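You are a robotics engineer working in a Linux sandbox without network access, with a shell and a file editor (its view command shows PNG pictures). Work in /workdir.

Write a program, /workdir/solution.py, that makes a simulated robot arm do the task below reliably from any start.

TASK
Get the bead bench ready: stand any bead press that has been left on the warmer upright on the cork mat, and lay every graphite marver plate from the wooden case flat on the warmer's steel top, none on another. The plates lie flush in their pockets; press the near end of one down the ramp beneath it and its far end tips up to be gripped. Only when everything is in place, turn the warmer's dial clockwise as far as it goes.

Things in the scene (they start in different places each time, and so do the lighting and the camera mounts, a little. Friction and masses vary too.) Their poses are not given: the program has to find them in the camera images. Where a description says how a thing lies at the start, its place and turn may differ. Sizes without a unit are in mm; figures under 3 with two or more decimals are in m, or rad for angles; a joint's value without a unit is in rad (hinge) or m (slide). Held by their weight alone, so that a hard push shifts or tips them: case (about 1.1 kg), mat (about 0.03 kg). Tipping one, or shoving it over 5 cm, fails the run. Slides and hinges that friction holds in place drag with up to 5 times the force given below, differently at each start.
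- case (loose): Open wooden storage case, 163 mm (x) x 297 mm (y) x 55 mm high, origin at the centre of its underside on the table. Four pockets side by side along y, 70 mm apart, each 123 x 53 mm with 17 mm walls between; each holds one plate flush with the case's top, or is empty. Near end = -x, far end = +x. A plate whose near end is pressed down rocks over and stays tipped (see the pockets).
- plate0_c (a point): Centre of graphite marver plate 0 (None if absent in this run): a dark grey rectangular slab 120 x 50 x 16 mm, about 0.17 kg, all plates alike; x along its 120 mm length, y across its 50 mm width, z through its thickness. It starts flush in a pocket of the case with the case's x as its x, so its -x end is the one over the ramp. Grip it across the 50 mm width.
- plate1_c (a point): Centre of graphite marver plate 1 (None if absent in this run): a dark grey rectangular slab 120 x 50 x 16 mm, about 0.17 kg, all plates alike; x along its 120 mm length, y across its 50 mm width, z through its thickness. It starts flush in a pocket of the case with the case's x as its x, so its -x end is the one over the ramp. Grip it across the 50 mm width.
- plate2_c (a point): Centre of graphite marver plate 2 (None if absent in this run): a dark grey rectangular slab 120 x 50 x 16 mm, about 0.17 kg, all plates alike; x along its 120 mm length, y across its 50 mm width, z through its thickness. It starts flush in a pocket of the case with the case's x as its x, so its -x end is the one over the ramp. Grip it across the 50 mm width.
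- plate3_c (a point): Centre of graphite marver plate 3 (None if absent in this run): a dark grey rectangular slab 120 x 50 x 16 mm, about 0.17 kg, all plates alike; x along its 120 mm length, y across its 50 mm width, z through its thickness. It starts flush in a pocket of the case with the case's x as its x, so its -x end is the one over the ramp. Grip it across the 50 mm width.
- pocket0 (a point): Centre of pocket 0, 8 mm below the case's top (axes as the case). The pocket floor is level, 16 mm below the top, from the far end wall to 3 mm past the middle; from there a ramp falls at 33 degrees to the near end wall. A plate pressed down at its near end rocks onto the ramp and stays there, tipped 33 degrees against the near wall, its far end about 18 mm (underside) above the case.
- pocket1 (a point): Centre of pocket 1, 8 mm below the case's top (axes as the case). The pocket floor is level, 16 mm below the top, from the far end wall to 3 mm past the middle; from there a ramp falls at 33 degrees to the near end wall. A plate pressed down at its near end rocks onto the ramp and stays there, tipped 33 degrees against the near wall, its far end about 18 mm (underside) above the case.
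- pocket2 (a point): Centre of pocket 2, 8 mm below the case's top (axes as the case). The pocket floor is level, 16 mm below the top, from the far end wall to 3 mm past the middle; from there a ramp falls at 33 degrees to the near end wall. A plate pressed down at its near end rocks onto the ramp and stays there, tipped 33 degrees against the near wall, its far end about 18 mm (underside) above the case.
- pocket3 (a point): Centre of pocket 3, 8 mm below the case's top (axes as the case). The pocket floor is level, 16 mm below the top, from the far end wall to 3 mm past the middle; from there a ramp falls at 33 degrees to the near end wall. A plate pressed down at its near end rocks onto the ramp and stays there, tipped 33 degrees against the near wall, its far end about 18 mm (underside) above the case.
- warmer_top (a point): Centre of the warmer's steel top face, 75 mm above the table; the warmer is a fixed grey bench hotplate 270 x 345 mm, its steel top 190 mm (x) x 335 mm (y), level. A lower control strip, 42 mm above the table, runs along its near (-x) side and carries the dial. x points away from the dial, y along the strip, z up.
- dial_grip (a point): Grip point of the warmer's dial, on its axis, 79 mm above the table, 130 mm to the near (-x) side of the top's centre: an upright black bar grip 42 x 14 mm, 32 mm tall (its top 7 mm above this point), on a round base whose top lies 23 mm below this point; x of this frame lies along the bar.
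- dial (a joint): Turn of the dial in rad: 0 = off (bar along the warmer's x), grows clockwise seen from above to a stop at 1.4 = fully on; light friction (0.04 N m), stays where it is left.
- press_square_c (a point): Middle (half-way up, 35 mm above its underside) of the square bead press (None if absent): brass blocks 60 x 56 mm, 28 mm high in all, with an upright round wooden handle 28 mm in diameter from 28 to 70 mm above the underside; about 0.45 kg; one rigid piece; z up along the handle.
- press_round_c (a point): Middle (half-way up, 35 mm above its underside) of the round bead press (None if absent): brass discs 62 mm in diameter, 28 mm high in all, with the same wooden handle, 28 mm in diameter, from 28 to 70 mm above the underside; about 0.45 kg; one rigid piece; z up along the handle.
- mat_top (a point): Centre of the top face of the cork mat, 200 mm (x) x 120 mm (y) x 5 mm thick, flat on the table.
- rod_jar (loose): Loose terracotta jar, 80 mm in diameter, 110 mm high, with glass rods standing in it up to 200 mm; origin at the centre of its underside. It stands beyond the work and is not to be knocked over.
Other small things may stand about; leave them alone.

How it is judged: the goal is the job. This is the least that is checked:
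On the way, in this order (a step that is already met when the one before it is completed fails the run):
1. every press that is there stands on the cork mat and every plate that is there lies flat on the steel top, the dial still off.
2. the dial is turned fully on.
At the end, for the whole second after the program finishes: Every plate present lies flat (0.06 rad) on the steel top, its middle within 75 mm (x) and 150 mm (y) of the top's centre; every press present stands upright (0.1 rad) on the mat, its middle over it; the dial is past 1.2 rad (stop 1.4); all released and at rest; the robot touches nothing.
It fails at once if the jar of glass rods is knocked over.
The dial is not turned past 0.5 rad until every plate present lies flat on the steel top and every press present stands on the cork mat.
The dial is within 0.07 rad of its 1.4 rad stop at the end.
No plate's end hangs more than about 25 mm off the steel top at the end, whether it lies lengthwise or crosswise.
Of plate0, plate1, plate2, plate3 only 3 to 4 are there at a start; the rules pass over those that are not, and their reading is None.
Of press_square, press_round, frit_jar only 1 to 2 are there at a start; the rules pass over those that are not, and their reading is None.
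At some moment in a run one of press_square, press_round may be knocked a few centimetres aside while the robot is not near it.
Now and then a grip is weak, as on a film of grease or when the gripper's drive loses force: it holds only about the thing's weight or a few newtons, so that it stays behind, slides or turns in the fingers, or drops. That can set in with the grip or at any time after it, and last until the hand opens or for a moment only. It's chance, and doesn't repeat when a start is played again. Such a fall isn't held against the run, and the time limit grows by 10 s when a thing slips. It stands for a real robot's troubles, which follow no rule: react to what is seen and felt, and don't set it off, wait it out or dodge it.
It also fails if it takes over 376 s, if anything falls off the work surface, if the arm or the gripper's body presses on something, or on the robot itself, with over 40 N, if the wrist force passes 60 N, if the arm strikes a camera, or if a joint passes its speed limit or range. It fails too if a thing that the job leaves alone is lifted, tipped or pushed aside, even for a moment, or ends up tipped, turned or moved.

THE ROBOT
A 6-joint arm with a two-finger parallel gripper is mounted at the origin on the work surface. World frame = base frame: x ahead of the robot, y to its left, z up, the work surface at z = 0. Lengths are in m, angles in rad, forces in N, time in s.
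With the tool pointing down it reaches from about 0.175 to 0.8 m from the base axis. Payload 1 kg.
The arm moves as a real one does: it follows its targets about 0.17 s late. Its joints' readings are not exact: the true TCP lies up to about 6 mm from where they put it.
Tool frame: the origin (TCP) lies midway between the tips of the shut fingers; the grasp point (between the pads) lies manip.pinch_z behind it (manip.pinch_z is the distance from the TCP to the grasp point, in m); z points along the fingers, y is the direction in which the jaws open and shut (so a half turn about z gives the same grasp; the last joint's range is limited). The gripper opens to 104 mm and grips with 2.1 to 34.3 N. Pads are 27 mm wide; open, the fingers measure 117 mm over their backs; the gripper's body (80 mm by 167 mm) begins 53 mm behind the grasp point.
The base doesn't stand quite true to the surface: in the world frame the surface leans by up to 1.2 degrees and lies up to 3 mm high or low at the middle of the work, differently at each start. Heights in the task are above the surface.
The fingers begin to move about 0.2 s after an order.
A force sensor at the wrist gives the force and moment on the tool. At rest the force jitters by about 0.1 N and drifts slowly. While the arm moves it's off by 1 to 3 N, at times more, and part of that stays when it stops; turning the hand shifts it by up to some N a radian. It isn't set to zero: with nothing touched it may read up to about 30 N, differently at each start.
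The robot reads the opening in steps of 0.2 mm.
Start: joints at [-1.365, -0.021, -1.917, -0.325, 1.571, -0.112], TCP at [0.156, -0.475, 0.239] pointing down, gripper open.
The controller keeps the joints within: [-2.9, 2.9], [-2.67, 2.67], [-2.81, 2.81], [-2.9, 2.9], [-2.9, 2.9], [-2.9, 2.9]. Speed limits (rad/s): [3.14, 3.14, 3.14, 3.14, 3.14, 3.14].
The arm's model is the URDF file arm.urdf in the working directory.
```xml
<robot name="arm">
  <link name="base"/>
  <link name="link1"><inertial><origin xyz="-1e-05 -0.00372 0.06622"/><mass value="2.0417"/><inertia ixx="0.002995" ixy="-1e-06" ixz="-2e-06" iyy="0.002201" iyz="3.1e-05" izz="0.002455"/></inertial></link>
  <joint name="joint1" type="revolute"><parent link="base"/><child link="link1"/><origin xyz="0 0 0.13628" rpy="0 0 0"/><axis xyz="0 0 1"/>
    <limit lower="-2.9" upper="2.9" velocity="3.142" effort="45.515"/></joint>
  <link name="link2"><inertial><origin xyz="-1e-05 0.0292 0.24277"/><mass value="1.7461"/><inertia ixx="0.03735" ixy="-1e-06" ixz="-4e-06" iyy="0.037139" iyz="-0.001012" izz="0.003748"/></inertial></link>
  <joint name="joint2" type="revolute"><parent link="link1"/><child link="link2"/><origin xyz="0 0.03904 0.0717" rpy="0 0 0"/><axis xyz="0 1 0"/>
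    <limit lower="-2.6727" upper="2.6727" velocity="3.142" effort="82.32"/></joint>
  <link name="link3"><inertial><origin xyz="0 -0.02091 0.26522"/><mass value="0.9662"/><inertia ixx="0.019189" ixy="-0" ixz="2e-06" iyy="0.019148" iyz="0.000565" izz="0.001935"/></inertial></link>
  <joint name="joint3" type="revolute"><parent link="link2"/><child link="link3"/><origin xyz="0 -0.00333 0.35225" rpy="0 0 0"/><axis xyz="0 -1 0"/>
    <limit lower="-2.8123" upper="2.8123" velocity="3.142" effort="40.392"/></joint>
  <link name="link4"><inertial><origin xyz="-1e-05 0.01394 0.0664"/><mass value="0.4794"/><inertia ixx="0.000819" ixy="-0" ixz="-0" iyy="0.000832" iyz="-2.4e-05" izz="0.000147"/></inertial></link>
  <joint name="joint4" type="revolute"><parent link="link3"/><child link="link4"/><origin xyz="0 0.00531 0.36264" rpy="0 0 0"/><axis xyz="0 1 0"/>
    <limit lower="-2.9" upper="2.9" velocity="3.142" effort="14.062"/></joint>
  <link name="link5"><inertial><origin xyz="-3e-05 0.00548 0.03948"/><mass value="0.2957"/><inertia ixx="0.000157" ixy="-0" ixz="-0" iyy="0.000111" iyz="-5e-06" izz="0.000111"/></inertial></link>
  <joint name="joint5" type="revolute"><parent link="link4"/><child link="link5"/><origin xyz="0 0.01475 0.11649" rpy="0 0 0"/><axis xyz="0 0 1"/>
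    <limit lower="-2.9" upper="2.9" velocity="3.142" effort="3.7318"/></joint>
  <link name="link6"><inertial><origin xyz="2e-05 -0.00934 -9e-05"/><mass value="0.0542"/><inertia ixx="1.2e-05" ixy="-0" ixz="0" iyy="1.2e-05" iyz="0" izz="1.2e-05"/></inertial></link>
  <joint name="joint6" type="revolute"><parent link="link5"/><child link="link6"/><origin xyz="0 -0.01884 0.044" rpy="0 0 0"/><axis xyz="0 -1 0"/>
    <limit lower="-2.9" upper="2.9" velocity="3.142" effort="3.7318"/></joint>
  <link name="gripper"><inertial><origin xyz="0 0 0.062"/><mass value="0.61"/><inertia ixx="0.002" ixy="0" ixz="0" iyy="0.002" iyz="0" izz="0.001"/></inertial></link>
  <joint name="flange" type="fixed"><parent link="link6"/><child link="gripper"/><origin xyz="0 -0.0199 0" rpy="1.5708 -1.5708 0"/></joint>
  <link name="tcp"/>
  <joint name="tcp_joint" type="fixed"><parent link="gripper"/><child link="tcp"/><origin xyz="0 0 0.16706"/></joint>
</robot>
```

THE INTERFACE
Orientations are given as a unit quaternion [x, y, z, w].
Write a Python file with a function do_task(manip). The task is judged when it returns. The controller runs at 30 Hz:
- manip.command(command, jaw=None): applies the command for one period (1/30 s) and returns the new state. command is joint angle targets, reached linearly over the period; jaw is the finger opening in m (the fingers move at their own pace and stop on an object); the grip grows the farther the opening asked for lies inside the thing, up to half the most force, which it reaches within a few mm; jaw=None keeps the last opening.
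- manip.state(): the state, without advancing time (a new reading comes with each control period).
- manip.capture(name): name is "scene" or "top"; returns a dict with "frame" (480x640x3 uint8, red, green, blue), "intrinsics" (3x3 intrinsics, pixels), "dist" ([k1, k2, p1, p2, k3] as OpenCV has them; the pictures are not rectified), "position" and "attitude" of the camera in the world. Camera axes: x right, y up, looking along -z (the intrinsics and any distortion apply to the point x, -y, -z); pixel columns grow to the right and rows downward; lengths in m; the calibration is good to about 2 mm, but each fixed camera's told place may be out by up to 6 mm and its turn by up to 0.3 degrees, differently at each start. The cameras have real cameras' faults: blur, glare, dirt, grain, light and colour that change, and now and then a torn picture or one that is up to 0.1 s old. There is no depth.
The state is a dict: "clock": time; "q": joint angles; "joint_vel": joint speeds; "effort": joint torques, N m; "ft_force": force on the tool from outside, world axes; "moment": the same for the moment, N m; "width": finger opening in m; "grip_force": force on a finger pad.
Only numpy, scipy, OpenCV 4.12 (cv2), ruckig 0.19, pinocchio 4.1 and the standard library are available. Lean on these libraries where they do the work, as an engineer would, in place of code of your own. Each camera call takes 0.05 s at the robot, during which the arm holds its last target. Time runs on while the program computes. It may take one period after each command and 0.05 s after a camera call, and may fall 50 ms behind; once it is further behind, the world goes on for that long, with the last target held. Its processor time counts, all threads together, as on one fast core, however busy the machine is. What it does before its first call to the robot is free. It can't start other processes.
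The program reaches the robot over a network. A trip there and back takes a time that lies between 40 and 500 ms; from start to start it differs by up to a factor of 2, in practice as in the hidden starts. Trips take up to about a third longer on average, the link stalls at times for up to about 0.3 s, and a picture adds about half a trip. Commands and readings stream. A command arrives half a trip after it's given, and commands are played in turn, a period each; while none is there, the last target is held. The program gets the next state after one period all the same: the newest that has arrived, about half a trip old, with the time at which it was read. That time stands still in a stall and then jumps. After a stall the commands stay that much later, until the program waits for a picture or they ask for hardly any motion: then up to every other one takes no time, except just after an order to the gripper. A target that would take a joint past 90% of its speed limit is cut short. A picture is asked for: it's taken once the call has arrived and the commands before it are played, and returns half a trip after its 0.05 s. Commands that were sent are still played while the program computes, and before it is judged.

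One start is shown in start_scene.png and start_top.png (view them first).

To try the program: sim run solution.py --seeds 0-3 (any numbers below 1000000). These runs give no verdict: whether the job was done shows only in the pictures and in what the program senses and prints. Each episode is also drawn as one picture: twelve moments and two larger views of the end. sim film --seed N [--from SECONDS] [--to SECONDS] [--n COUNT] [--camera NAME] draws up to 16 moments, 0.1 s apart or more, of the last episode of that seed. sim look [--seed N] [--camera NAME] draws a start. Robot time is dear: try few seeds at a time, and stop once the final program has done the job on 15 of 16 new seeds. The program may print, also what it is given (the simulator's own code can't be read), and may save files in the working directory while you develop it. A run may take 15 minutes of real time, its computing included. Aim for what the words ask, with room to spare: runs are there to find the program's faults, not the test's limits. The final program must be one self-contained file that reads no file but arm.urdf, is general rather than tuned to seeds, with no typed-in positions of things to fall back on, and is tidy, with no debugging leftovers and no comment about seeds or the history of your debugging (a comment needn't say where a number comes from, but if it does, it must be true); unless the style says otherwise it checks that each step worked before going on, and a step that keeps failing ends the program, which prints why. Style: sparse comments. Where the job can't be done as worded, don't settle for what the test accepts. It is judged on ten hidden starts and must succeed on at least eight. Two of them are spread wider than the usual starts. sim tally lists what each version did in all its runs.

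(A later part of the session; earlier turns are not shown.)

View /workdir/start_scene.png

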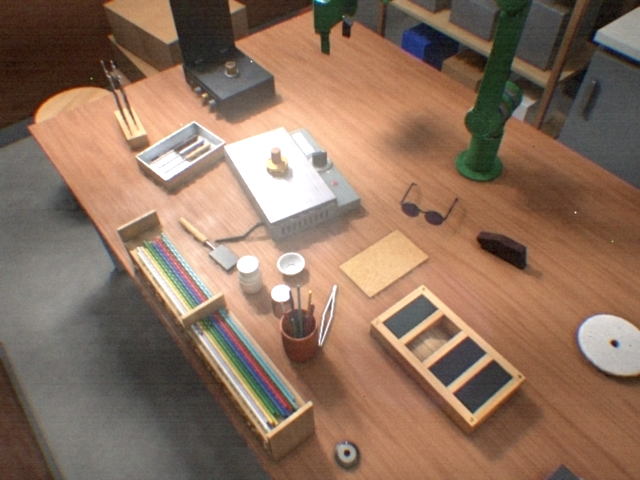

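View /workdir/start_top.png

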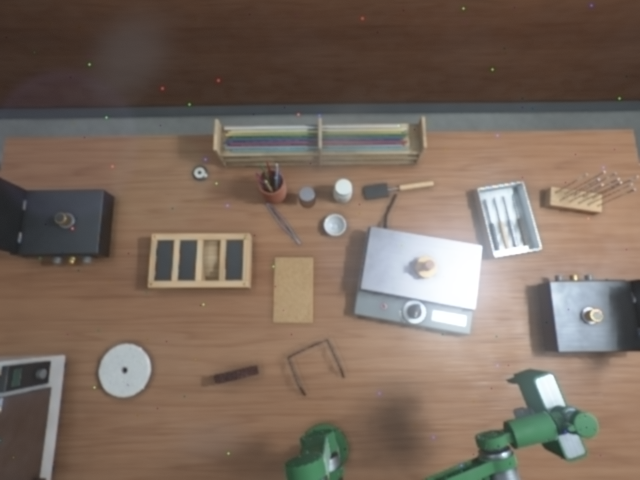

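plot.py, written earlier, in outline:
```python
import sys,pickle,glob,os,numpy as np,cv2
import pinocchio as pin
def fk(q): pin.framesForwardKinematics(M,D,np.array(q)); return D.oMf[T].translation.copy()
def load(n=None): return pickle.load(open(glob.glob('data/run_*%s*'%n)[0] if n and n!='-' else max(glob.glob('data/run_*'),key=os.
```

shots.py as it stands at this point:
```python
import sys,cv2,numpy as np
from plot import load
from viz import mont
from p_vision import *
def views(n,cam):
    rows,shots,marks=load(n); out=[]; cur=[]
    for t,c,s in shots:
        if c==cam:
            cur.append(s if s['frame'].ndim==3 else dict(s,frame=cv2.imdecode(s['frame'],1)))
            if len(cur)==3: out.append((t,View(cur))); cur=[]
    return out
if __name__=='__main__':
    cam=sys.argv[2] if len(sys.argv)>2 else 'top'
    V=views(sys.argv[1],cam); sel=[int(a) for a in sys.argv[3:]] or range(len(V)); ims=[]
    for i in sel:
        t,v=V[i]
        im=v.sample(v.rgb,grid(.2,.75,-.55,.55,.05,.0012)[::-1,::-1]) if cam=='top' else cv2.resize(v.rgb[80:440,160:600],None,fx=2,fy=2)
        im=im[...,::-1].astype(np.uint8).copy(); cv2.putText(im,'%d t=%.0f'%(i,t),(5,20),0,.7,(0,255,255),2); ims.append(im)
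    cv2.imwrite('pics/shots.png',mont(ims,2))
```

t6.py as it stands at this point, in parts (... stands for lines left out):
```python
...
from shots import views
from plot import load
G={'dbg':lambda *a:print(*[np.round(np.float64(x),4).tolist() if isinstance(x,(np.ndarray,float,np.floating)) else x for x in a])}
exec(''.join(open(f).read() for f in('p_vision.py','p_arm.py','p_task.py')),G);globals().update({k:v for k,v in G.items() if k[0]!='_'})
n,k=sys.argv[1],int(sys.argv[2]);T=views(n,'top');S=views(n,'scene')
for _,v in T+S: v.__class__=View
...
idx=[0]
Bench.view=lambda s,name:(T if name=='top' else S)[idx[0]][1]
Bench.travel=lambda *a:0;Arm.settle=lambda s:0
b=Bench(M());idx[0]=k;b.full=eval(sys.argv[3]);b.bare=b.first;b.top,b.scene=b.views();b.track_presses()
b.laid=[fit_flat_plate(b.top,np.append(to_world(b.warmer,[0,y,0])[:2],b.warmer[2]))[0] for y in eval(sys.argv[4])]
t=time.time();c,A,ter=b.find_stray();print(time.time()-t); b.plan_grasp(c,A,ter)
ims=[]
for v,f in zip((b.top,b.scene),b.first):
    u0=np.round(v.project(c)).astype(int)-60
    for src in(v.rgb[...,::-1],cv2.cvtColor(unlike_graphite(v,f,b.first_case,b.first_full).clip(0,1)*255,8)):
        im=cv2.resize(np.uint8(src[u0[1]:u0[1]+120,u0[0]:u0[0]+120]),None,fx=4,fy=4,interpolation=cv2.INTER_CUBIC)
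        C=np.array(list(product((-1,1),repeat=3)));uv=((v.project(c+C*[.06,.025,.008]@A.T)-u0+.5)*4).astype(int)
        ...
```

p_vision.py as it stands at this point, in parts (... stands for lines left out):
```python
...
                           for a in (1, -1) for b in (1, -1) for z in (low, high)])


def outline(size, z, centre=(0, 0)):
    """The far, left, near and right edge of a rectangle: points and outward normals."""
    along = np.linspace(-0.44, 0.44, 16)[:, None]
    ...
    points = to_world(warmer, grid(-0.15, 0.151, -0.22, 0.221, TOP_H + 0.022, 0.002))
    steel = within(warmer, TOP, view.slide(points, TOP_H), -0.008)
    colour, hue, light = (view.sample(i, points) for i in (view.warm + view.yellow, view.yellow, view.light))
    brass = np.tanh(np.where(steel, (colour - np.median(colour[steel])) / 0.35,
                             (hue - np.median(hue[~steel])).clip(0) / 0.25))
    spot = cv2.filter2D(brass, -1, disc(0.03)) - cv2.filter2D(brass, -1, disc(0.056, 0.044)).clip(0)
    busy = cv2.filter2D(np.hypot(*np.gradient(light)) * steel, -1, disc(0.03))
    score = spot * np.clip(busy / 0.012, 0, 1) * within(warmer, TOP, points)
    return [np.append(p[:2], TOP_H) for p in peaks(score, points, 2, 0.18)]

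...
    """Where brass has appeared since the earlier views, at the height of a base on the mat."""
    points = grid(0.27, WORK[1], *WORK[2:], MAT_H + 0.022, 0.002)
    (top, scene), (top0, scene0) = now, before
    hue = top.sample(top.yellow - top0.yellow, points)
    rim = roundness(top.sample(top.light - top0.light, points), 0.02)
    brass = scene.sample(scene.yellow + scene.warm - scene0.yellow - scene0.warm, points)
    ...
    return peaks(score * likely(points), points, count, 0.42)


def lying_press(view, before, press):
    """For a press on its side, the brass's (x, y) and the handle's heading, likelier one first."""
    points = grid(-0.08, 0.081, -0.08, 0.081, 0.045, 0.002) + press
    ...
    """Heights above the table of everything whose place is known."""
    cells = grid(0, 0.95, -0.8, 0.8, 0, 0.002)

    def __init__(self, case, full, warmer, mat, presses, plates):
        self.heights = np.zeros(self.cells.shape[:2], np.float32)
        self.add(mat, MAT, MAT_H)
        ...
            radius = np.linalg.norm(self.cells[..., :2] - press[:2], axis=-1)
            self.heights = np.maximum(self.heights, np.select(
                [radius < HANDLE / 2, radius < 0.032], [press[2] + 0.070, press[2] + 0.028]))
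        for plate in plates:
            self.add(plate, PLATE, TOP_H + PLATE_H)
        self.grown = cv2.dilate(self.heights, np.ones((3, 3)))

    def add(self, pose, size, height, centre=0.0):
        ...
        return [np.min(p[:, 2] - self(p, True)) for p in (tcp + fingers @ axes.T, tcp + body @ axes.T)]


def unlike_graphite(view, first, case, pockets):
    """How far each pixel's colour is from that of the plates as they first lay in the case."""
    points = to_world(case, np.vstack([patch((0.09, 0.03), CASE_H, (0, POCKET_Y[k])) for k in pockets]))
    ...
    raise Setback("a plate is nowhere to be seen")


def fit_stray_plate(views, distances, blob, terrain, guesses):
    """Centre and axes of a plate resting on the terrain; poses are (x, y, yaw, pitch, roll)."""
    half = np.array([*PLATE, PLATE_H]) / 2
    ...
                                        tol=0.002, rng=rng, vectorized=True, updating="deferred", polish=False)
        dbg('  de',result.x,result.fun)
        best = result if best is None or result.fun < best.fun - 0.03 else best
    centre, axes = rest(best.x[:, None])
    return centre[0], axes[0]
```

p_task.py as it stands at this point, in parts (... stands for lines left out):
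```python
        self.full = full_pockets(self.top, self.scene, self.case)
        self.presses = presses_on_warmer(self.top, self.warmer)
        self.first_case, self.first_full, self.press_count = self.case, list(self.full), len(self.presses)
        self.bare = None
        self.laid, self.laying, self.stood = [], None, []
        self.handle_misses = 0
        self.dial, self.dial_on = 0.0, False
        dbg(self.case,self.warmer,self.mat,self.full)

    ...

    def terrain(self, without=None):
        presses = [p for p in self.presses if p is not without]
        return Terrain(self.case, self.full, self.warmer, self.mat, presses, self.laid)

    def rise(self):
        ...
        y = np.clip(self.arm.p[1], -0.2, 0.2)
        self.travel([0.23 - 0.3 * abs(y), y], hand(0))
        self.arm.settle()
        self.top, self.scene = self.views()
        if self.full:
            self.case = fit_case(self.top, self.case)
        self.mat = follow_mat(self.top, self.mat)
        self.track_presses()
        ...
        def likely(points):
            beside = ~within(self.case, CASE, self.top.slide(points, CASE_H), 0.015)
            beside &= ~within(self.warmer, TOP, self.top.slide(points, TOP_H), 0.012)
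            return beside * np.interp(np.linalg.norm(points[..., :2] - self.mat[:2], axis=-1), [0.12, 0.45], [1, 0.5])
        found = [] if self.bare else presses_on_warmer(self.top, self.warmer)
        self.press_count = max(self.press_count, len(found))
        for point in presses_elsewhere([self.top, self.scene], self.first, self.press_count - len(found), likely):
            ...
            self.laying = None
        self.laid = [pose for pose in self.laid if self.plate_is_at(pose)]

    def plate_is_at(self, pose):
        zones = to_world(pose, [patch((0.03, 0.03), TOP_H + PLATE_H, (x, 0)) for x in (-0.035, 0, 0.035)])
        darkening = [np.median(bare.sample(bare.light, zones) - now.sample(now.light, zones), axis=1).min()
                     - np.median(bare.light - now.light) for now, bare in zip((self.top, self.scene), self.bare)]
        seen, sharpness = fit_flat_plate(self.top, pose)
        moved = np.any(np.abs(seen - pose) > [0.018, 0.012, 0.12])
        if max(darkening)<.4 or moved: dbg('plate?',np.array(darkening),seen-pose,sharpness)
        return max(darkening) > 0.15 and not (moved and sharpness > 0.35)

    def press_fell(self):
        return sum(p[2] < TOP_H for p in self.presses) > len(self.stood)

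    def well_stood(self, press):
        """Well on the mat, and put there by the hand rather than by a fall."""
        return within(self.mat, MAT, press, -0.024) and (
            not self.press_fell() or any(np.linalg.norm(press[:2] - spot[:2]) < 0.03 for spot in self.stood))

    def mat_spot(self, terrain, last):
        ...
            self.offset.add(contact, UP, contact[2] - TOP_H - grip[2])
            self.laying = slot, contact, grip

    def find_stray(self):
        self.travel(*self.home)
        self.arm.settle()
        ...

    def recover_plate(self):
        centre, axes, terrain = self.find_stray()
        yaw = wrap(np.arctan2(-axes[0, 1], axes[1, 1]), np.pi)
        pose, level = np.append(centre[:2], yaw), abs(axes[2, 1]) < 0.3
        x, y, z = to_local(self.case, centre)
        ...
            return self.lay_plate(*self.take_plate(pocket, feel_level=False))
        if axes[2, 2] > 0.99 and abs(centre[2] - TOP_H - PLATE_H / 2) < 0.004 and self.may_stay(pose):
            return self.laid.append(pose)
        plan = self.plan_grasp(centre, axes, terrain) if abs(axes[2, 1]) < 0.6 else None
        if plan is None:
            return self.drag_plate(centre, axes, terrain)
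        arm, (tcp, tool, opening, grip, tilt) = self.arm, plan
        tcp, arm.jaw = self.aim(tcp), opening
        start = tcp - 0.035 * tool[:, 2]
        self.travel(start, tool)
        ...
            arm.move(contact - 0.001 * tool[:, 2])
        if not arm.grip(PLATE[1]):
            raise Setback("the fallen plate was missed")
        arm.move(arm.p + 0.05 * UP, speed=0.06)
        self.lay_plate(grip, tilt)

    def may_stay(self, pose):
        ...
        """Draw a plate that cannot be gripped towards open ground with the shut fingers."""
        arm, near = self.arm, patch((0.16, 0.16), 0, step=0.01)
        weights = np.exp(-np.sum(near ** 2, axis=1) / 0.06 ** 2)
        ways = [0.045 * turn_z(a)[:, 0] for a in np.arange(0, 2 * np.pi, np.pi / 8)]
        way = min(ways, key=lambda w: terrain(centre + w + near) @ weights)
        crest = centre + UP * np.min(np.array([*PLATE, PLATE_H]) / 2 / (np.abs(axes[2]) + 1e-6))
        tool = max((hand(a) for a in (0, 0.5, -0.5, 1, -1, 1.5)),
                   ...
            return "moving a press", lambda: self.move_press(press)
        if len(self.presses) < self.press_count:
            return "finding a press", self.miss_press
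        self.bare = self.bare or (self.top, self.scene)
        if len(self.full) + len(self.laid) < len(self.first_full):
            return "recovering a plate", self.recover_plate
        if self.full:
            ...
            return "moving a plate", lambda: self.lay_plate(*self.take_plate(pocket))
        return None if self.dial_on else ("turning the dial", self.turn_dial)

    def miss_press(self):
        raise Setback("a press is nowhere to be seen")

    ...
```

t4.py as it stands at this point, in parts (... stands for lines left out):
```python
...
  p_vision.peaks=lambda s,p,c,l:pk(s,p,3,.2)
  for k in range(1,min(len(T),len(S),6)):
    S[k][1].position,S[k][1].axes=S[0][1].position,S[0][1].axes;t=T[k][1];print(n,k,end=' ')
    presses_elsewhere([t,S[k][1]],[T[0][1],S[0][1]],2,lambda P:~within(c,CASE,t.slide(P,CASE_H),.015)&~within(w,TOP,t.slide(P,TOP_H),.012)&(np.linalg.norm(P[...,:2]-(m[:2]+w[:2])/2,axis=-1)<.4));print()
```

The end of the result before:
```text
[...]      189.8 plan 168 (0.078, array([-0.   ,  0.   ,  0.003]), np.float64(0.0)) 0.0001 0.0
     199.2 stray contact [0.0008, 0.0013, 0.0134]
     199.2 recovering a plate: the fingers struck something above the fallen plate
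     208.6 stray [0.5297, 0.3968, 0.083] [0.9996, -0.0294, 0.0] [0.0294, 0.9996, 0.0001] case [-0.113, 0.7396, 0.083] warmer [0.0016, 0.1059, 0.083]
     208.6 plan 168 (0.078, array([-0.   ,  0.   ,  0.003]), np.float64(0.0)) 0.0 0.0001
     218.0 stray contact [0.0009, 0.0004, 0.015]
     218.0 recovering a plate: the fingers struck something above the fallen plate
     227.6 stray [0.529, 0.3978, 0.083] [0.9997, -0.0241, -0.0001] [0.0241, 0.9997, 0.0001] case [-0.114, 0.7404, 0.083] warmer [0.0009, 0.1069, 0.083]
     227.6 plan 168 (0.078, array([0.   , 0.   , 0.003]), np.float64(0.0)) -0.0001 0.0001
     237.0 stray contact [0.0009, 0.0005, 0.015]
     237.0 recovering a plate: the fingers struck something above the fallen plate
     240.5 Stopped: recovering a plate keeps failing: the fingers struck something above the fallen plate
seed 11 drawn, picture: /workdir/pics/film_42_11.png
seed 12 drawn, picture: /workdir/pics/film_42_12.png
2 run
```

```bash
cd /workdir; python -c "
from plot import load
for m in load('3335001332')[2]:
  if 'p' in m[1]: print(m)"; python shots.py 3335001332 top 0 1 2 3 4 6; cp pics/shots.png pics/shots1.png; python shots.py 3335005383 top 3 4 6 7 9 11; python plot.py 3335005383 98 108
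```

View /workdir/pics/shots1.png

View /workdir/pics/shots.png

```text
(0, 'pockets [1.0, 1.0461, 0.9195, 0.9699] [0.9701, 1.0, 0.9942, 1.0059]')
(0, 'peak [0.5479, -0.278] 0.7653')
(233, 'grip 0.0276 17.1427 [-0.0894, -0.1531, 0.0216, -0.0793, 0.0521, -0.005]')
(473, 'press down [0.0011, -0.0, -0.0044] 0.0276')
(583, 'peak [0.614, -0.0325] 0.7833')
(583, 'presses [0.1958, -0.04, 0.0]')
(816, 'grip 0.02 0.0 [0.1907, -0.0304, 0.2008, -0.0017, 0.0033, -0.0051]')
(816, 'moving a press: the press was missed')
(927, 'peak [0.3891, 0.0334] 0.8531')
(927, 'presses [-0.0255, 0.037, 0.005]')
(1143, 'grip 0.0276 17.1435 [0.0469, -0.7672, -0.4187, -0.1723, -0.0187, -0.004]')
(1320, 'press down [0.0014, -0.0, 0.0003] 0.0276')
(1436, 'peak [0.6123, -0.032] 0.6613')
(1436, 'presses [0.1941, -0.0395, 0.0]')
(1668, 'grip 0.02 0.0 [-0.0024, 0.3027, 0.0757, -0.0021, 0.0054, 0.001]')
(1668, 'moving a press: the press was missed')
(1780, 'peak [0.6141, -0.0322] 0.7657')
(1780, 'presses [0.1959, -0.0397, 0.0]')
(2014, 'grip 0.02 0.0 [0.0582, -0.0844, 0.244, -0.0038, 0.0039, 0.0022]')
(2014, 'moving a press: the press was missed')
(2128, 'peak [0.6119, -0.0324] 0.6744')
(2128, 'presses [0.1937, -0.0398, 0.0]')
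(2361, 'grip 0.02 0.0 [-0.0117, -0.0344, 0.2126, -0.0012, 0.0016, 0.0013]')
(2361, 'moving a press: the press was missed')
(2471, 'peak [0.6134, -0.0324] 0.705')
(2471, 'presses [0.1952, -0.0399, 0.0]')
(2709, 'grip 0.02 0.0 [0.3489, 0.0336, 0.0321, 0.0024, 0.0015, 0.0024]')
(2709, 'moving a press: the press was missed')
(2819, 'peak [0.614, -0.0306] 0.6293')
(2819, 'presses [0.1958, -0.0381, 0.0]')
(2819, 'Stopped: moving a press keeps failing: the press was missed')
```

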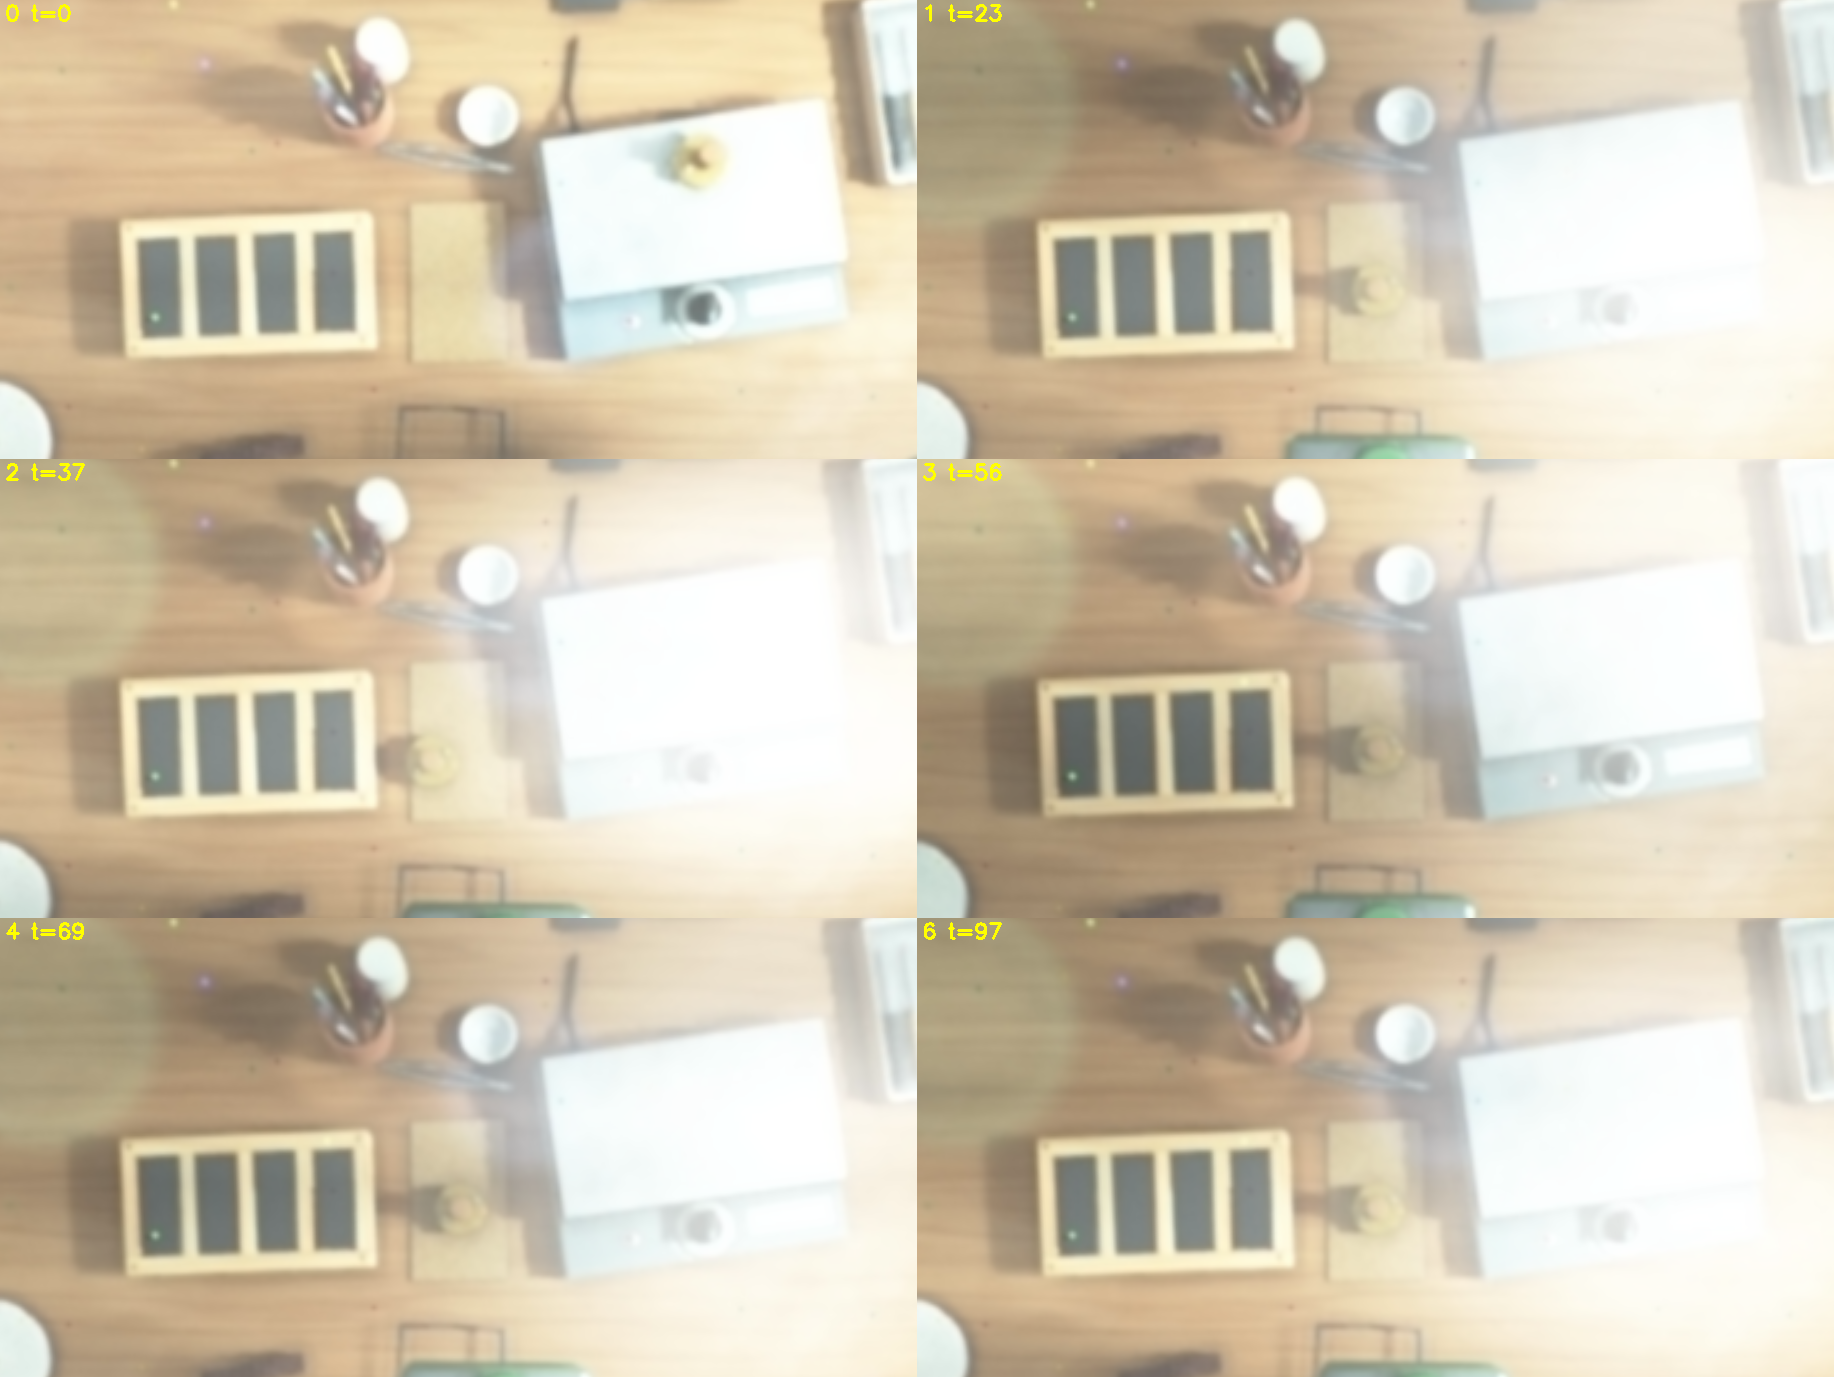

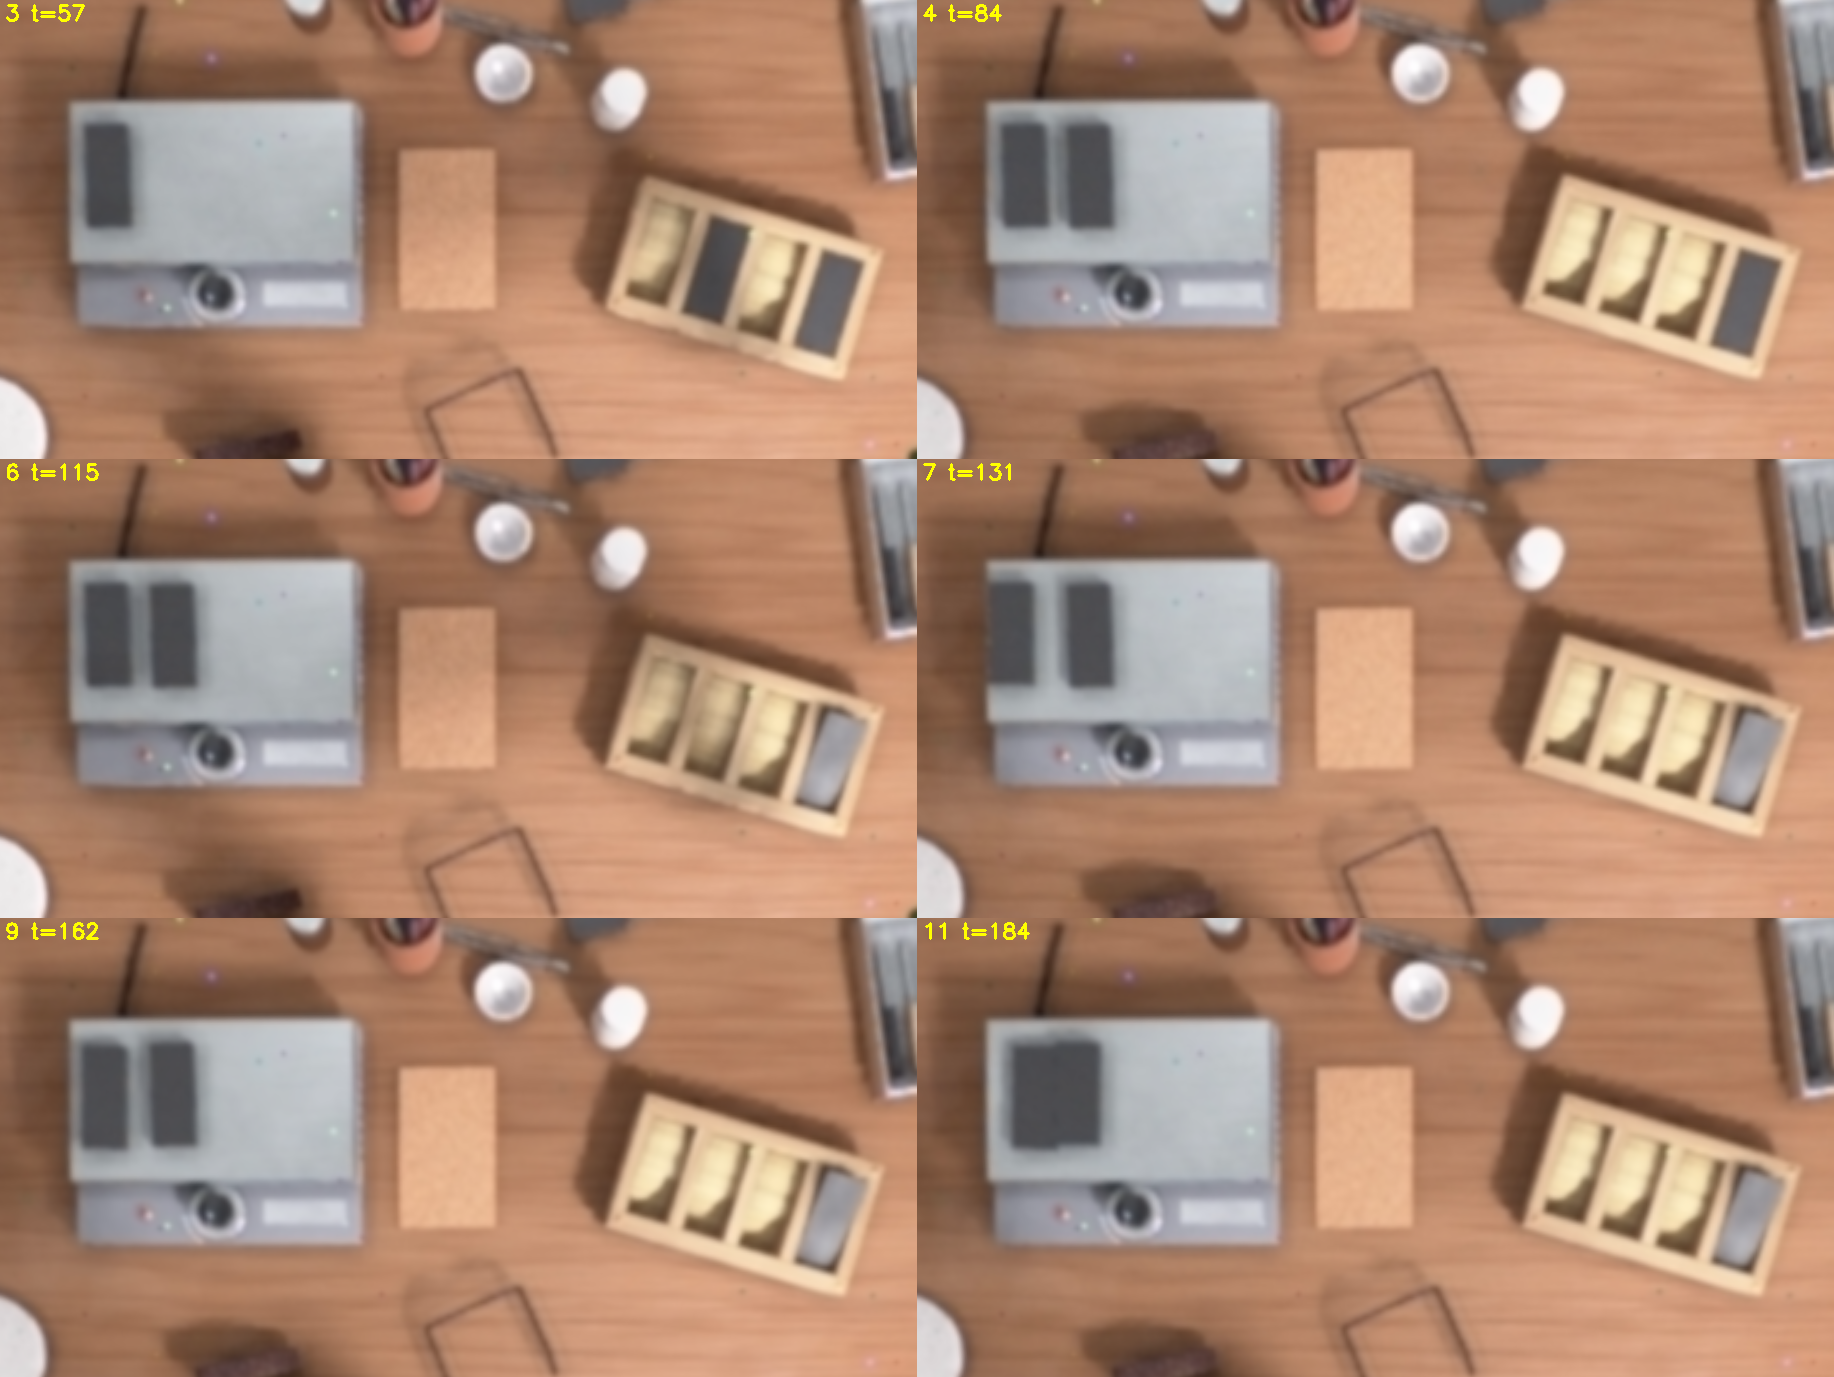

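```bash
cd /workdir; python - <<'E'
s=open('p_vision.py').read()
def rep(a,b):
    global s
    assert a in s,a
    s=s.replace(a,b)
rep('''    brass = np.tanh(np.where(steel, (colour - np.median(colour[steel])) / 0.35,
''','''    glare = np.interp(cv2.blur(np.exp(light) - 12, (45, 45)), [200, 245], [1, 3.5])
    brass = np.tanh(np.where(steel, glare * (colour - np.median(colour[steel])) / 0.35,
''')
rep("np.clip(busy / 0.012, 0, 1)","np.clip(glare * busy / 0.012, 0, 1)")
a=s.index("    hue = top.sample(top.yellow - top0.yellow, points)"); b=s.index("def lying_press")
s=s[:a]+'''    hue, hue0, light, light0 = (top.sample(i, points) for i in (top.yellow, top0.yellow, top.light, top0.light))
    brass = scene.sample(scene.yellow + scene.warm - scene0.yellow - scene0.warm, points)
    ring = disc(0.036, 0.010)
    score = (0.7 * likeness(hue - hue0, ring, 0.015) + 0.3 * likeness(hue, ring, 0.015)
             + 0.6 * roundness(light - light0, 0.02) + 0.25 * likeness(brass, disc(0.038), 0.08))
    clutter = cv2.dilate(roundness(light0, 0.02), np.ones((9, 9)))
    return peaks((score - 1.5 * (clutter - 0.2).clip(0)) * likely(points), points, count, 0.35)


'''+s[b:]
a=s.index("def unlike_graphite"); b=s.index("def fit_stray_plate")
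s=s[:a]+'''def unlike_graphite(view, first, samples, warmer):
    """How far each pixel's colour is from what the sample points showed in the first view."""
    drift = np.median(view.sample(view.log - first.log, grid(*WORK, 0, 0.02)), axis=(0, 1))
    change = view.log - drift - np.median(first.sample(first.log, samples), axis=0)
    # A tilted plate can shine, so brightness counts in full only against the grey warmer.
    weight = 0.2 + 0.8 * cv2.blur(view.silhouette(block(warmer, (0.28, 0.35), 0, TOP_H, -0.04)), (5, 5))
    return np.float32(weight * change.mean(axis=2).clip(0) + 1.3 * np.abs(change[..., 0] - change[..., 2]))


def plate_blob(view, distance, known):
    """Points on the most plate-like patch of graphite colour that is not accounted for."""
    points = grid(*WORK, CASE_H, 0.003)
    distance, unknown = view.sample(distance, points), view.sample(known, points) < 0.3
    blobs = []
    for limit in (0.15, 0.22, 0.32, 0.45):
        mask = cv2.morphologyEx(np.uint8((distance < limit) & unknown), cv2.MORPH_OPEN, np.ones((4, 4)))
        count, labels = cv2.connectedComponents(mask)
        depth = cv2.distanceTransform(mask, cv2.DIST_L2, 3) * 0.003
        for label in range(1, count):
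            blob = labels == label
            size = blob.sum() * 0.003 ** 2 / np.prod(PLATE)
            if 0.1 < size < 3.5:
                shape = min(size, 0.7, 1.2 / size) * min(depth[blob].max() / 0.02, 1)
                blobs.append((shape * (0.7 - limit), points[blob]))
    dbg('blobs',*[np.r_[b[0],b[1].mean(0)[:2]] for b in sorted(blobs,key=lambda b:-b[0])[:7]])
    return max(blobs, key=lambda blob: blob[0])[1] if blobs else None


'''+s[b:]
rep('''        for plate in plates:
            self.add(plate, PLATE, TOP_H + PLATE_H)
''','''        for plate in laid:
            self.add(plate, PLATE, TOP_H + PLATE_H)
        for centre, axes in strays:
            corners = plate_corners(centre, axes)
            hull = cv2.convexHull(np.int32((corners[:, 1::-1] - self.cells[0, 0, 1::-1]) / 0.002))
            layer = cv2.fillConvexPoly(np.zeros_like(self.heights), hull, corners[:, 2].max())
            self.heights = np.maximum(self.heights, layer)
''')
rep("mat, presses, plates):","mat, presses, laid, strays):")
rep("def outline(",'''def plate_corners(centre, axes):
    return centre + np.array(list(product((-0.5, 0.5), repeat=3))) * [*PLATE, PLATE_H] @ axes.T


def outline(''')
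rep('''    centre, axes = rest(best.x[:, None])
    return centre[0], axes[0]''','''    (centre,), (axes,) = rest(best.x[:, None])
    # Of the box's equivalent frames, take the one whose z is up and whose x leads away from the robot.
    ahead, up = np.copysign(1, [axes[:2, 0] @ centre[:2], axes[2, 2]])
    return centre, axes * [ahead, ahead * up, up]''')
open('p_vision.py','w').write(s)

s=open('p_task.py').read()
rep("return beside * np.interp(np.linalg.norm(points[..., :2] - self.mat[:2], axis=-1), [0.12, 0.45], [1, 0.5])",
    """off = np.max(np.abs(to_local(self.mat, points)[..., :2]) - np.array(MAT) / 2, axis=-1)
            return beside * np.interp(off, [0.02, 0.08, 0.4], [1, 0.65, 0.45])""")
a=s.index("    def plate_is_at"); b=s.index("    def press_fell")
s=s[:a]+'''    def plate_is_at(self, pose):
        z = TOP_H + PLATE_H
        zones = to_world(pose, [patch((0.03, 0.03), z, (x, 0)) for x in (-0.035, 0, 0.035)])
        around = to_world(pose, patch((0.17, 0.09), TOP_H))
        around = around[within(self.warmer, TOP, around, -0.004)]
        verdicts = []
        for view in (self.top, self.scene):
            level = np.median(view.sample(view.light, zones), axis=1).max()
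            if level < np.log(WASHED_OUT + 12):
                verdicts.append(np.percentile(view.sample(view.light, around), 85) - level > 0.09)
        seen, sharpness = fit_flat_plate(self.top, pose)
        moved = np.any(np.abs(seen - pose) > [0.018, 0.012, 0.12]) and sharpness > 0.35
        if not all(verdicts) or moved: dbg('plate?',verdicts,seen-pose,sharpness)
        return not moved and (any(verdicts) or not verdicts)

'''+s[b:]
rep("self.bare = None","self.warmer_clear = False")
rep("[] if self.bare else","[] if self.warmer_clear else")
rep("self.bare = self.bare or (self.top, self.scene)","self.warmer_clear = True")
rep("presses, self.laid)","presses, self.laid, self.strays)")
rep("self.laid, self.laying, self.stood = [], None, []","self.laid, self.laying, self.strays, self.stood = [], None, [], []")
rep("        self.handle_misses = 0\n","        self.handle_misses, self.grasp_failed = 0, False\n")
rep("        self.top, self.scene = self.views()\n        if self.full","        self.top, self.scene = self.views()\n        self.strays = []\n        if self.full")
a=s.index("    def find_stray"); b=s.index("        yaw = wrap(np.arctan2(-axes[0, 1]")
s=s[:a]+'''    def find_strays(self):
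        """Locate the plates that are neither in their pockets nor laid, with the arm out of the way."""
        self.travel(*self.home)
        self.arm.settle()
        views = self.views()
        top = views[0]
        samples = np.vstack([to_world(self.first_case, patch((0.09, 0.03), CASE_H, (0, POCKET_Y[k])))
                             for k in self.first_full])
        distances = [unlike_graphite(view, first, samples, self.warmer) for view, first in zip(views, self.first)]
        clutter = np.float32(unlike_graphite(self.first[0], self.first[0], samples, self.warmer) < distances[0] + 0.15)
        clutter *= 1 - top.silhouette(block(self.first_case, CASE, CASE_H, CASE_H))
        known = clutter * (1 - top.silhouette(block(self.warmer, np.subtract(TOP, 0.012), TOP_H, TOP_H)))
        for pose in self.laid:
            known += top.silhouette(block(pose, np.add(PLATE, 0.008), TOP_H, TOP_H + PLATE_H))
        for k in self.full:
            known += top.silhouette(to_world(self.case, patch((0.126, 0.056), CASE_H, (0, POCKET_Y[k]))))
        pocketed = [[*to_world(self.case, [x, y, 0])[:2], self.case[2], pitch, 0]
                    for y in POCKET_Y for x, pitch in ((0, 0), (-0.005, -RAMP))]
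        for _ in range(self.missing()):
            blob = plate_blob(top, distances[0], known)
            if blob is not None:
                self.strays.append(fit_stray_plate(views, distances, blob, self.terrain(), pocketed))
                known += top.silhouette(plate_corners(*self.strays[-1]))
                centre,axes=self.strays[-1];dbg('stray',centre,axes[:,0],axes[:,1],'case',to_local(self.case,centre),'warmer',to_local(self.warmer,centre))
        if not self.strays:
            raise Setback("a plate is nowhere to be seen")

    def recover_plate(self):
        self.find_strays()
        self.strays.sort(key=lambda stray: stray[0][2])
        (centre, axes), terrain = self.strays.pop(), self.terrain()
'''+s[b:]
rep('''        plan = self.plan_grasp(centre, axes, terrain) if abs(axes[2, 1]) < 0.6 else None
        if plan is None:
            return self.drag_plate(centre, axes, terrain)
        arm, (tcp, tool, opening, grip, tilt) = self.arm, plan
''','''        plan = None if self.grasp_failed or abs(axes[2, 1]) > 0.6 else self.plan_grasp(centre, axes, terrain)
        self.grasp_failed = plan is not None
        if plan is None:
            return self.drag_plate(centre, axes, terrain)
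        arm, (tcp, tool, opening, grip, tilt) = self.arm, plan
''')
rep("        arm.move(arm.p + 0.05 * UP, speed=0.06)\n","        self.grasp_failed = False\n        arm.move(arm.p + 0.05 * UP, speed=0.06)\n")
rep("        if len(self.full) + len(self.laid) < len(self.first_full):","        if self.missing():")
rep("    def miss_press(",'''    def missing(self):
        return len(self.first_full) - len(self.full) - len(self.laid)

    def miss_press(''')
# dragging must not pull a plate off the warmer or the case
rep("terrain(centre + w + near) @ weights)","np.abs(terrain(centre + w + near) - ground) @ weights)")
rep("        ways = [0.045","        ground = np.median(terrain(plate_corners(centre, 0.5 * axes)))\n        ways = [0.045")
open('p_task.py','w').write(s)
E
sed -i 's/^REACH = /WASHED_OUT = 225\nREACH = /' p_vision.py
python - <<'E'
s=open('/workdir/t6.py').read()
s=s.replace("b.bare=b.first;","b.warmer_clear=True;").replace("c,A,ter=b.find_stray()","b.find_strays();c,A=b.strays.pop();ter=b.terrain()").replace("unlike_graphite(v,f,b.first_case,b.first_full)","unlike_graphite(v,f,to_world(b.first_case, patch((0.09, 0.03), CASE_H, (0, POCKET_Y[b.first_full[0]]))),b.warmer)")
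s=s.replace("t=time.time()","print([b.plate_is_at(p) for p in b.laid]);t=time.time()")
open('/workdir/t6.py','w').write(s)
s=open('/workdir/t4.py').read()
s=s.replace("~within(c,CASE,t.slide(P,CASE_H),.015)&~within(w,TOP,t.slide(P,TOP_H),.012)&(np.linalg.norm(P[...,:2]-(m[:2]+w[:2])/2,axis=-1)<.4)","(~within(c,CASE,t.slide(P,CASE_H),.015)&~within(w,TOP,t.slide(P,TOP_H),.012))*np.interp(np.max(np.abs(to_local(m,P)[...,:2])-np.array(MAT)/2,axis=-1),[.02,.08,.4],[1,.65,.45])").replace("len(S),6)","len(S),5)")
open('/workdir/t4.py','w').write(s)
E
rm pics/s_*; for a in "3335005383 6 [] [.12,.04]" "3335005383 12 [] []" "2234530654 5 [0] [.12,.04]" "2234530654 9 [0] [.12,.04]" "2234530654 12 [] [.12,.04,-.04]" "1695526892 3 [0,1] []" "1695526892 7 [0,1] []" "1695526892 10 [0] [.12]" "2234530549 5 [] [.12,.04]"; do echo $a; python t6.py $a | grep -e stray -e blobs -e '^\[[TF]' -e Error -e 'plate?'|cut -c1-220; cp pics/z3.png "pics/s_${a%% [*}.png"; done; python t4.py 3335001332 1090071238 740121100 9992356679 2825031833 2825116575 2825137401 2234530549
```

```text
3335005383 6 [] [.12,.04]
[True, True]
blobs [0.2988, 0.3931, -0.4411] [0.266, 0.3922, -0.4412] [0.175, 0.3917, -0.4412] [0.0493, 0.4107, -0.4455]
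stray [0.3884, -0.4429, 0.0523] [0.8693, -0.2595, 0.4207] [0.2521, 0.9648, 0.0743] case [0.004, -0.1034, 0.0523] warmer [-0.1452, -0.7327, 0.0523]
3335005383 12 [] []
blobs [0.3435, 0.5393, 0.3848] [0.301, 0.3927, -0.441] [0.2844, 0.5389, 0.3839] [0.266, 0.3922, -0.4412] [0.2118, 0.5391, 0.3849] [0.175, 0.3916, -0.4411] [0.1267, 0.539, 0.3846]
stray [0.5298, 0.3968, 0.083] [0.9996, -0.0267, 0.0001] [0.0267, 0.9996, -0.0003] case [-0.1017, 0.7415, 0.083] warmer [0.0016, 0.106, 0.083]
blobs [0.385, 0.5418, 0.3574] [0.336, 0.5407, 0.3562] [0.301, 0.3927, -0.441] [0.266, 0.3922, -0.4412] [0.266, 0.5409, 0.3561] [0.175, 0.3916, -0.4411] [0.175, 0.5406, 0.3545]
stray [0.534, 0.346, 0.0831] [0.9998, -0.0177, 0.0006] [0.0177, 0.9998, 0.0013] case [-0.083, 0.6941, 0.0831] warmer [0.0055, 0.0551, 0.0831]
blobs [0.301, 0.3927, -0.441] [0.266, 0.3922, -0.4412] [0.175, 0.3916, -0.4411]
stray [0.3897, -0.4427, 0.0523] [0.8597, -0.2602, 0.4395] [0.2608, 0.9635, 0.0604] case [0.0051, -0.1028, 0.0523] warmer [-0.144, -0.7326, 0.0523]
2234530654 5 [0] [.12,.04]
[True, True]
blobs [0.385, 0.4603, 0.0802] [0.336, 0.4604, 0.0802] [0.266, 0.4608, 0.0795] [0.175, 0.4602, 0.0778] [0.0203, 0.6259, 0.3894]
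stray [0.4573, 0.0812, 0.0118] [0.989, -0.1333, 0.0638] [0.1334, 0.9911, 0.0031] case [-0.1477, 0.3695, 0.0118] warmer [-0.0375, -0.1968, 0.0118]
2234530654 9 [0] [.12,.04]
[True, True]
blobs [0.385, 0.5266, 0.2428] [0.336, 0.5248, 0.2442] [0.266, 0.5255, 0.2482] [0.175, 0.5253, 0.2504] [0.0149, 0.5145, 0.367] [0.0131, 0.5115, 0.3675] [0.0086, 0.5115, 0.3675]
stray [0.5169, 0.2297, 0.0848] [0.9906, -0.1358, 0.0159] [0.1351, 0.9901, 0.0391] case [-0.1167, 0.5265, 0.0848] warmer [0.0016, -0.0416, 0.0848]
2234530654 12 [] [.12,.04,-.04]
[True, True, True]
blobs [0.385, 0.4678, 0.0181] [0.336, 0.4673, 0.0174] [0.266, 0.4676, 0.0174] [0.175, 0.4678, 0.0175] [0.0453, 0.5274, 0.284] [0.0327, 0.5324, 0.283] [0.0168, 0.4752, 0.4368]
stray [0.4686, 0.0145, 0.013] [0.8022, 0.597, -0.0009] [-0.597, 0.8022, -0.0005] case [-0.1243, 0.3061, 0.013] warmer [-0.0174, -0.2614, 0.013]
1695526892 3 [0,1] []
blobs [0.306, 0.4485, -0.1933] [0.2896, 0.4475, -0.1929] [0.266, 0.4491, -0.1936] [0.175, 0.4497, -0.1941]
stray [0.4368, -0.192, 0.0503] [0.7737, -0.2406, 0.586] [0.249, 0.9661, 0.0679] case [-0.0079, 0.108, 0.0503] warmer [-0.0532, -0.4719, 0.0503]
1695526892 7 [0,1] []
blobs [0.385, 0.4653, 0.2314] [0.336, 0.4662, 0.231] [0.266, 0.4663, 0.2305] [0.175, 0.4695, 0.2304]
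stray [0.4614, 0.2234, 0.083] [0.9955, 0.0951, 0.0004] [-0.0951, 0.9955, 0.0002] case [-0.104, 0.5129, 0.083] warmer [-0.0477, -0.0559, 0.083]
1695526892 10 [0] [.12]
[True]
blobs [0.3605, 0.4881, -0.5334] [0.336, 0.4886, -0.5328] [0.266, 0.4897, -0.532] [0.175, 0.4899, -0.5321]
stray [0.4879, -0.5625, 0.0081] [-0.3427, -0.9395, -0.0005] [0.9395, -0.3427, -0.001] case [0.1477, -0.232, 0.0081] warmer [0.0148, -0.8397, 0.0081]
2234530549 5 [] [.12,.04]
[True, True]
blobs [0.385, 0.4891, 0.0882] [0.336, 0.4895, 0.088] [0.266, 0.4894, 0.0868] [0.175, 0.4902, 0.0843] [0.0903, 0.5312, 0.2465] [0.049, 0.6043, 0.3543] [0.0164, 0.4616, 0.4076]
stray [0.49, 0.092, 0.0148] [0.9931, -0.0064, 0.117] [0.0063, 1.0, 0.0011] case [-0.0134, 0.493, 0.0148] warmer [-0.0332, -0.1984, 0.0148]
3335001332 1 [-0.012  0.001] 0.62 | [-0.006 -0.084] 0.33 | [0.067 0.034] 0.31 | 
3335001332 2 [-0.025  0.036] 0.86 | [-0.003 -0.078] 0.39 | [-0.143 -0.008] 0.28 | 
3335001332 3 [-0.014  0.001] 0.57 | [ 0.004 -0.081] 0.28 | [ 0.172 -0.048] 0.25 | 
3335001332 4 [-0.014  0.   ] 0.54 | [0.064 0.031] 0.29 | [-0.144 -0.009] 0.28 | 
1090071238 1 [-0.012  0.009] 0.90 | 
1090071238 2 [-0.042 -0.031] 0.92 | [ 0.22  -0.001] 0.26 | 
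1090071238 3 [-0.043 -0.031] 0.92 | [ 0.22  -0.001] 0.25 | 
1090071238 4 [-0.043 -0.031] 0.91 | [ 0.22  -0.001] 0.25 | [ 0.063 -0.014] 0.21 | 
740121100 1 [-0.011 -0.001] 0.97 | 
740121100 2 [ 0.01  -0.045] 0.87 | 
740121100 3 [-0.027  0.001] 1.02 | 
740121100 4 [-0.027  0.001] 1.03 | 
9992356679 1 [ 0.033 -0.001] 1.11 | [-0.102 -0.046] 0.36 | [-0.063  0.001] 0.28 | 
9992356679 2 [0.036 0.001] 0.87 | [-0.049  0.001] 0.82 | [0.277 0.32 ] 0.25 | 
9992356679 3 [-0.051  0.001] 0.80 | [0.011 0.034] 0.77 | [ 0.146 -0.104] 0.30 | 
9992356679 4 [-0.053  0.001] 0.85 | [0.013 0.038] 0.82 | [ 0.14  -0.077] 0.31 | 
2825031833 1 [0.033 0.033] 0.67 | [-0.172  0.058] 0.35 | [-0.053  0.037] 0.32 | 
2825031833 2 [0.042 0.022] 0.62 | [-0.029 -0.066] 0.27 | [-0.053  0.041] 0.27 | 
2825031833 3 [-0.031 -0.003] 0.86 | [0.032 0.005] 0.53 | [0.089 0.009] 0.29 | 
2825116575 1 [-0.076  0.127] 0.40 | 
2825116575 2 [-0.077  0.124] 0.43 | [0.01  0.031] 0.30 | [-0.057  0.032] 0.24 | 
2825116575 3 [-0.075  0.122] 0.46 | [-0.057  0.03 ] 0.24 | 
2825116575 4 [-0.076  0.116] 0.46 | [-0.057  0.028] 0.22 | 
2825137401 1 [-0.014  0.06 ] 0.59 | [-0.077 -0.004] 0.23 | [0.16  0.311] 0.23 | 
2825137401 2 [0.002 0.062] 0.65 | [-0.071 -0.012] 0.33 | [0.198 0.32 ] 0.22 | 
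2825137401 3 [0.011 0.065] 0.56 | [-0.066 -0.009] 0.34 | [ 0.268 -0.318] 0.26 | 
2825137401 4 [0.02  0.066] 0.57 | [-0.062 -0.015] 0.37 | [-0.067  0.08 ] 0.30 | 
2234530549 1 [ 0.049 -0.016] 0.77 | [-0.05  -0.025] 0.32 | [-0.124 -0.108] 0.27 | 
2234530549 2 [ 0.049 -0.016] 0.78 | [-0.121 -0.107] 0.27 | [-0.053 -0.033] 0.26 | 
2234530549 3 [ 0.049 -0.016] 0.77 | [-0.052 -0.032] 0.26 | [-0.121 -0.106] 0.25 | 
2234530549 4 [ 0.048 -0.016] 0.77 | [-0.121 -0.106] 0.26 | [-0.056 -0.048] 0.25 |
```

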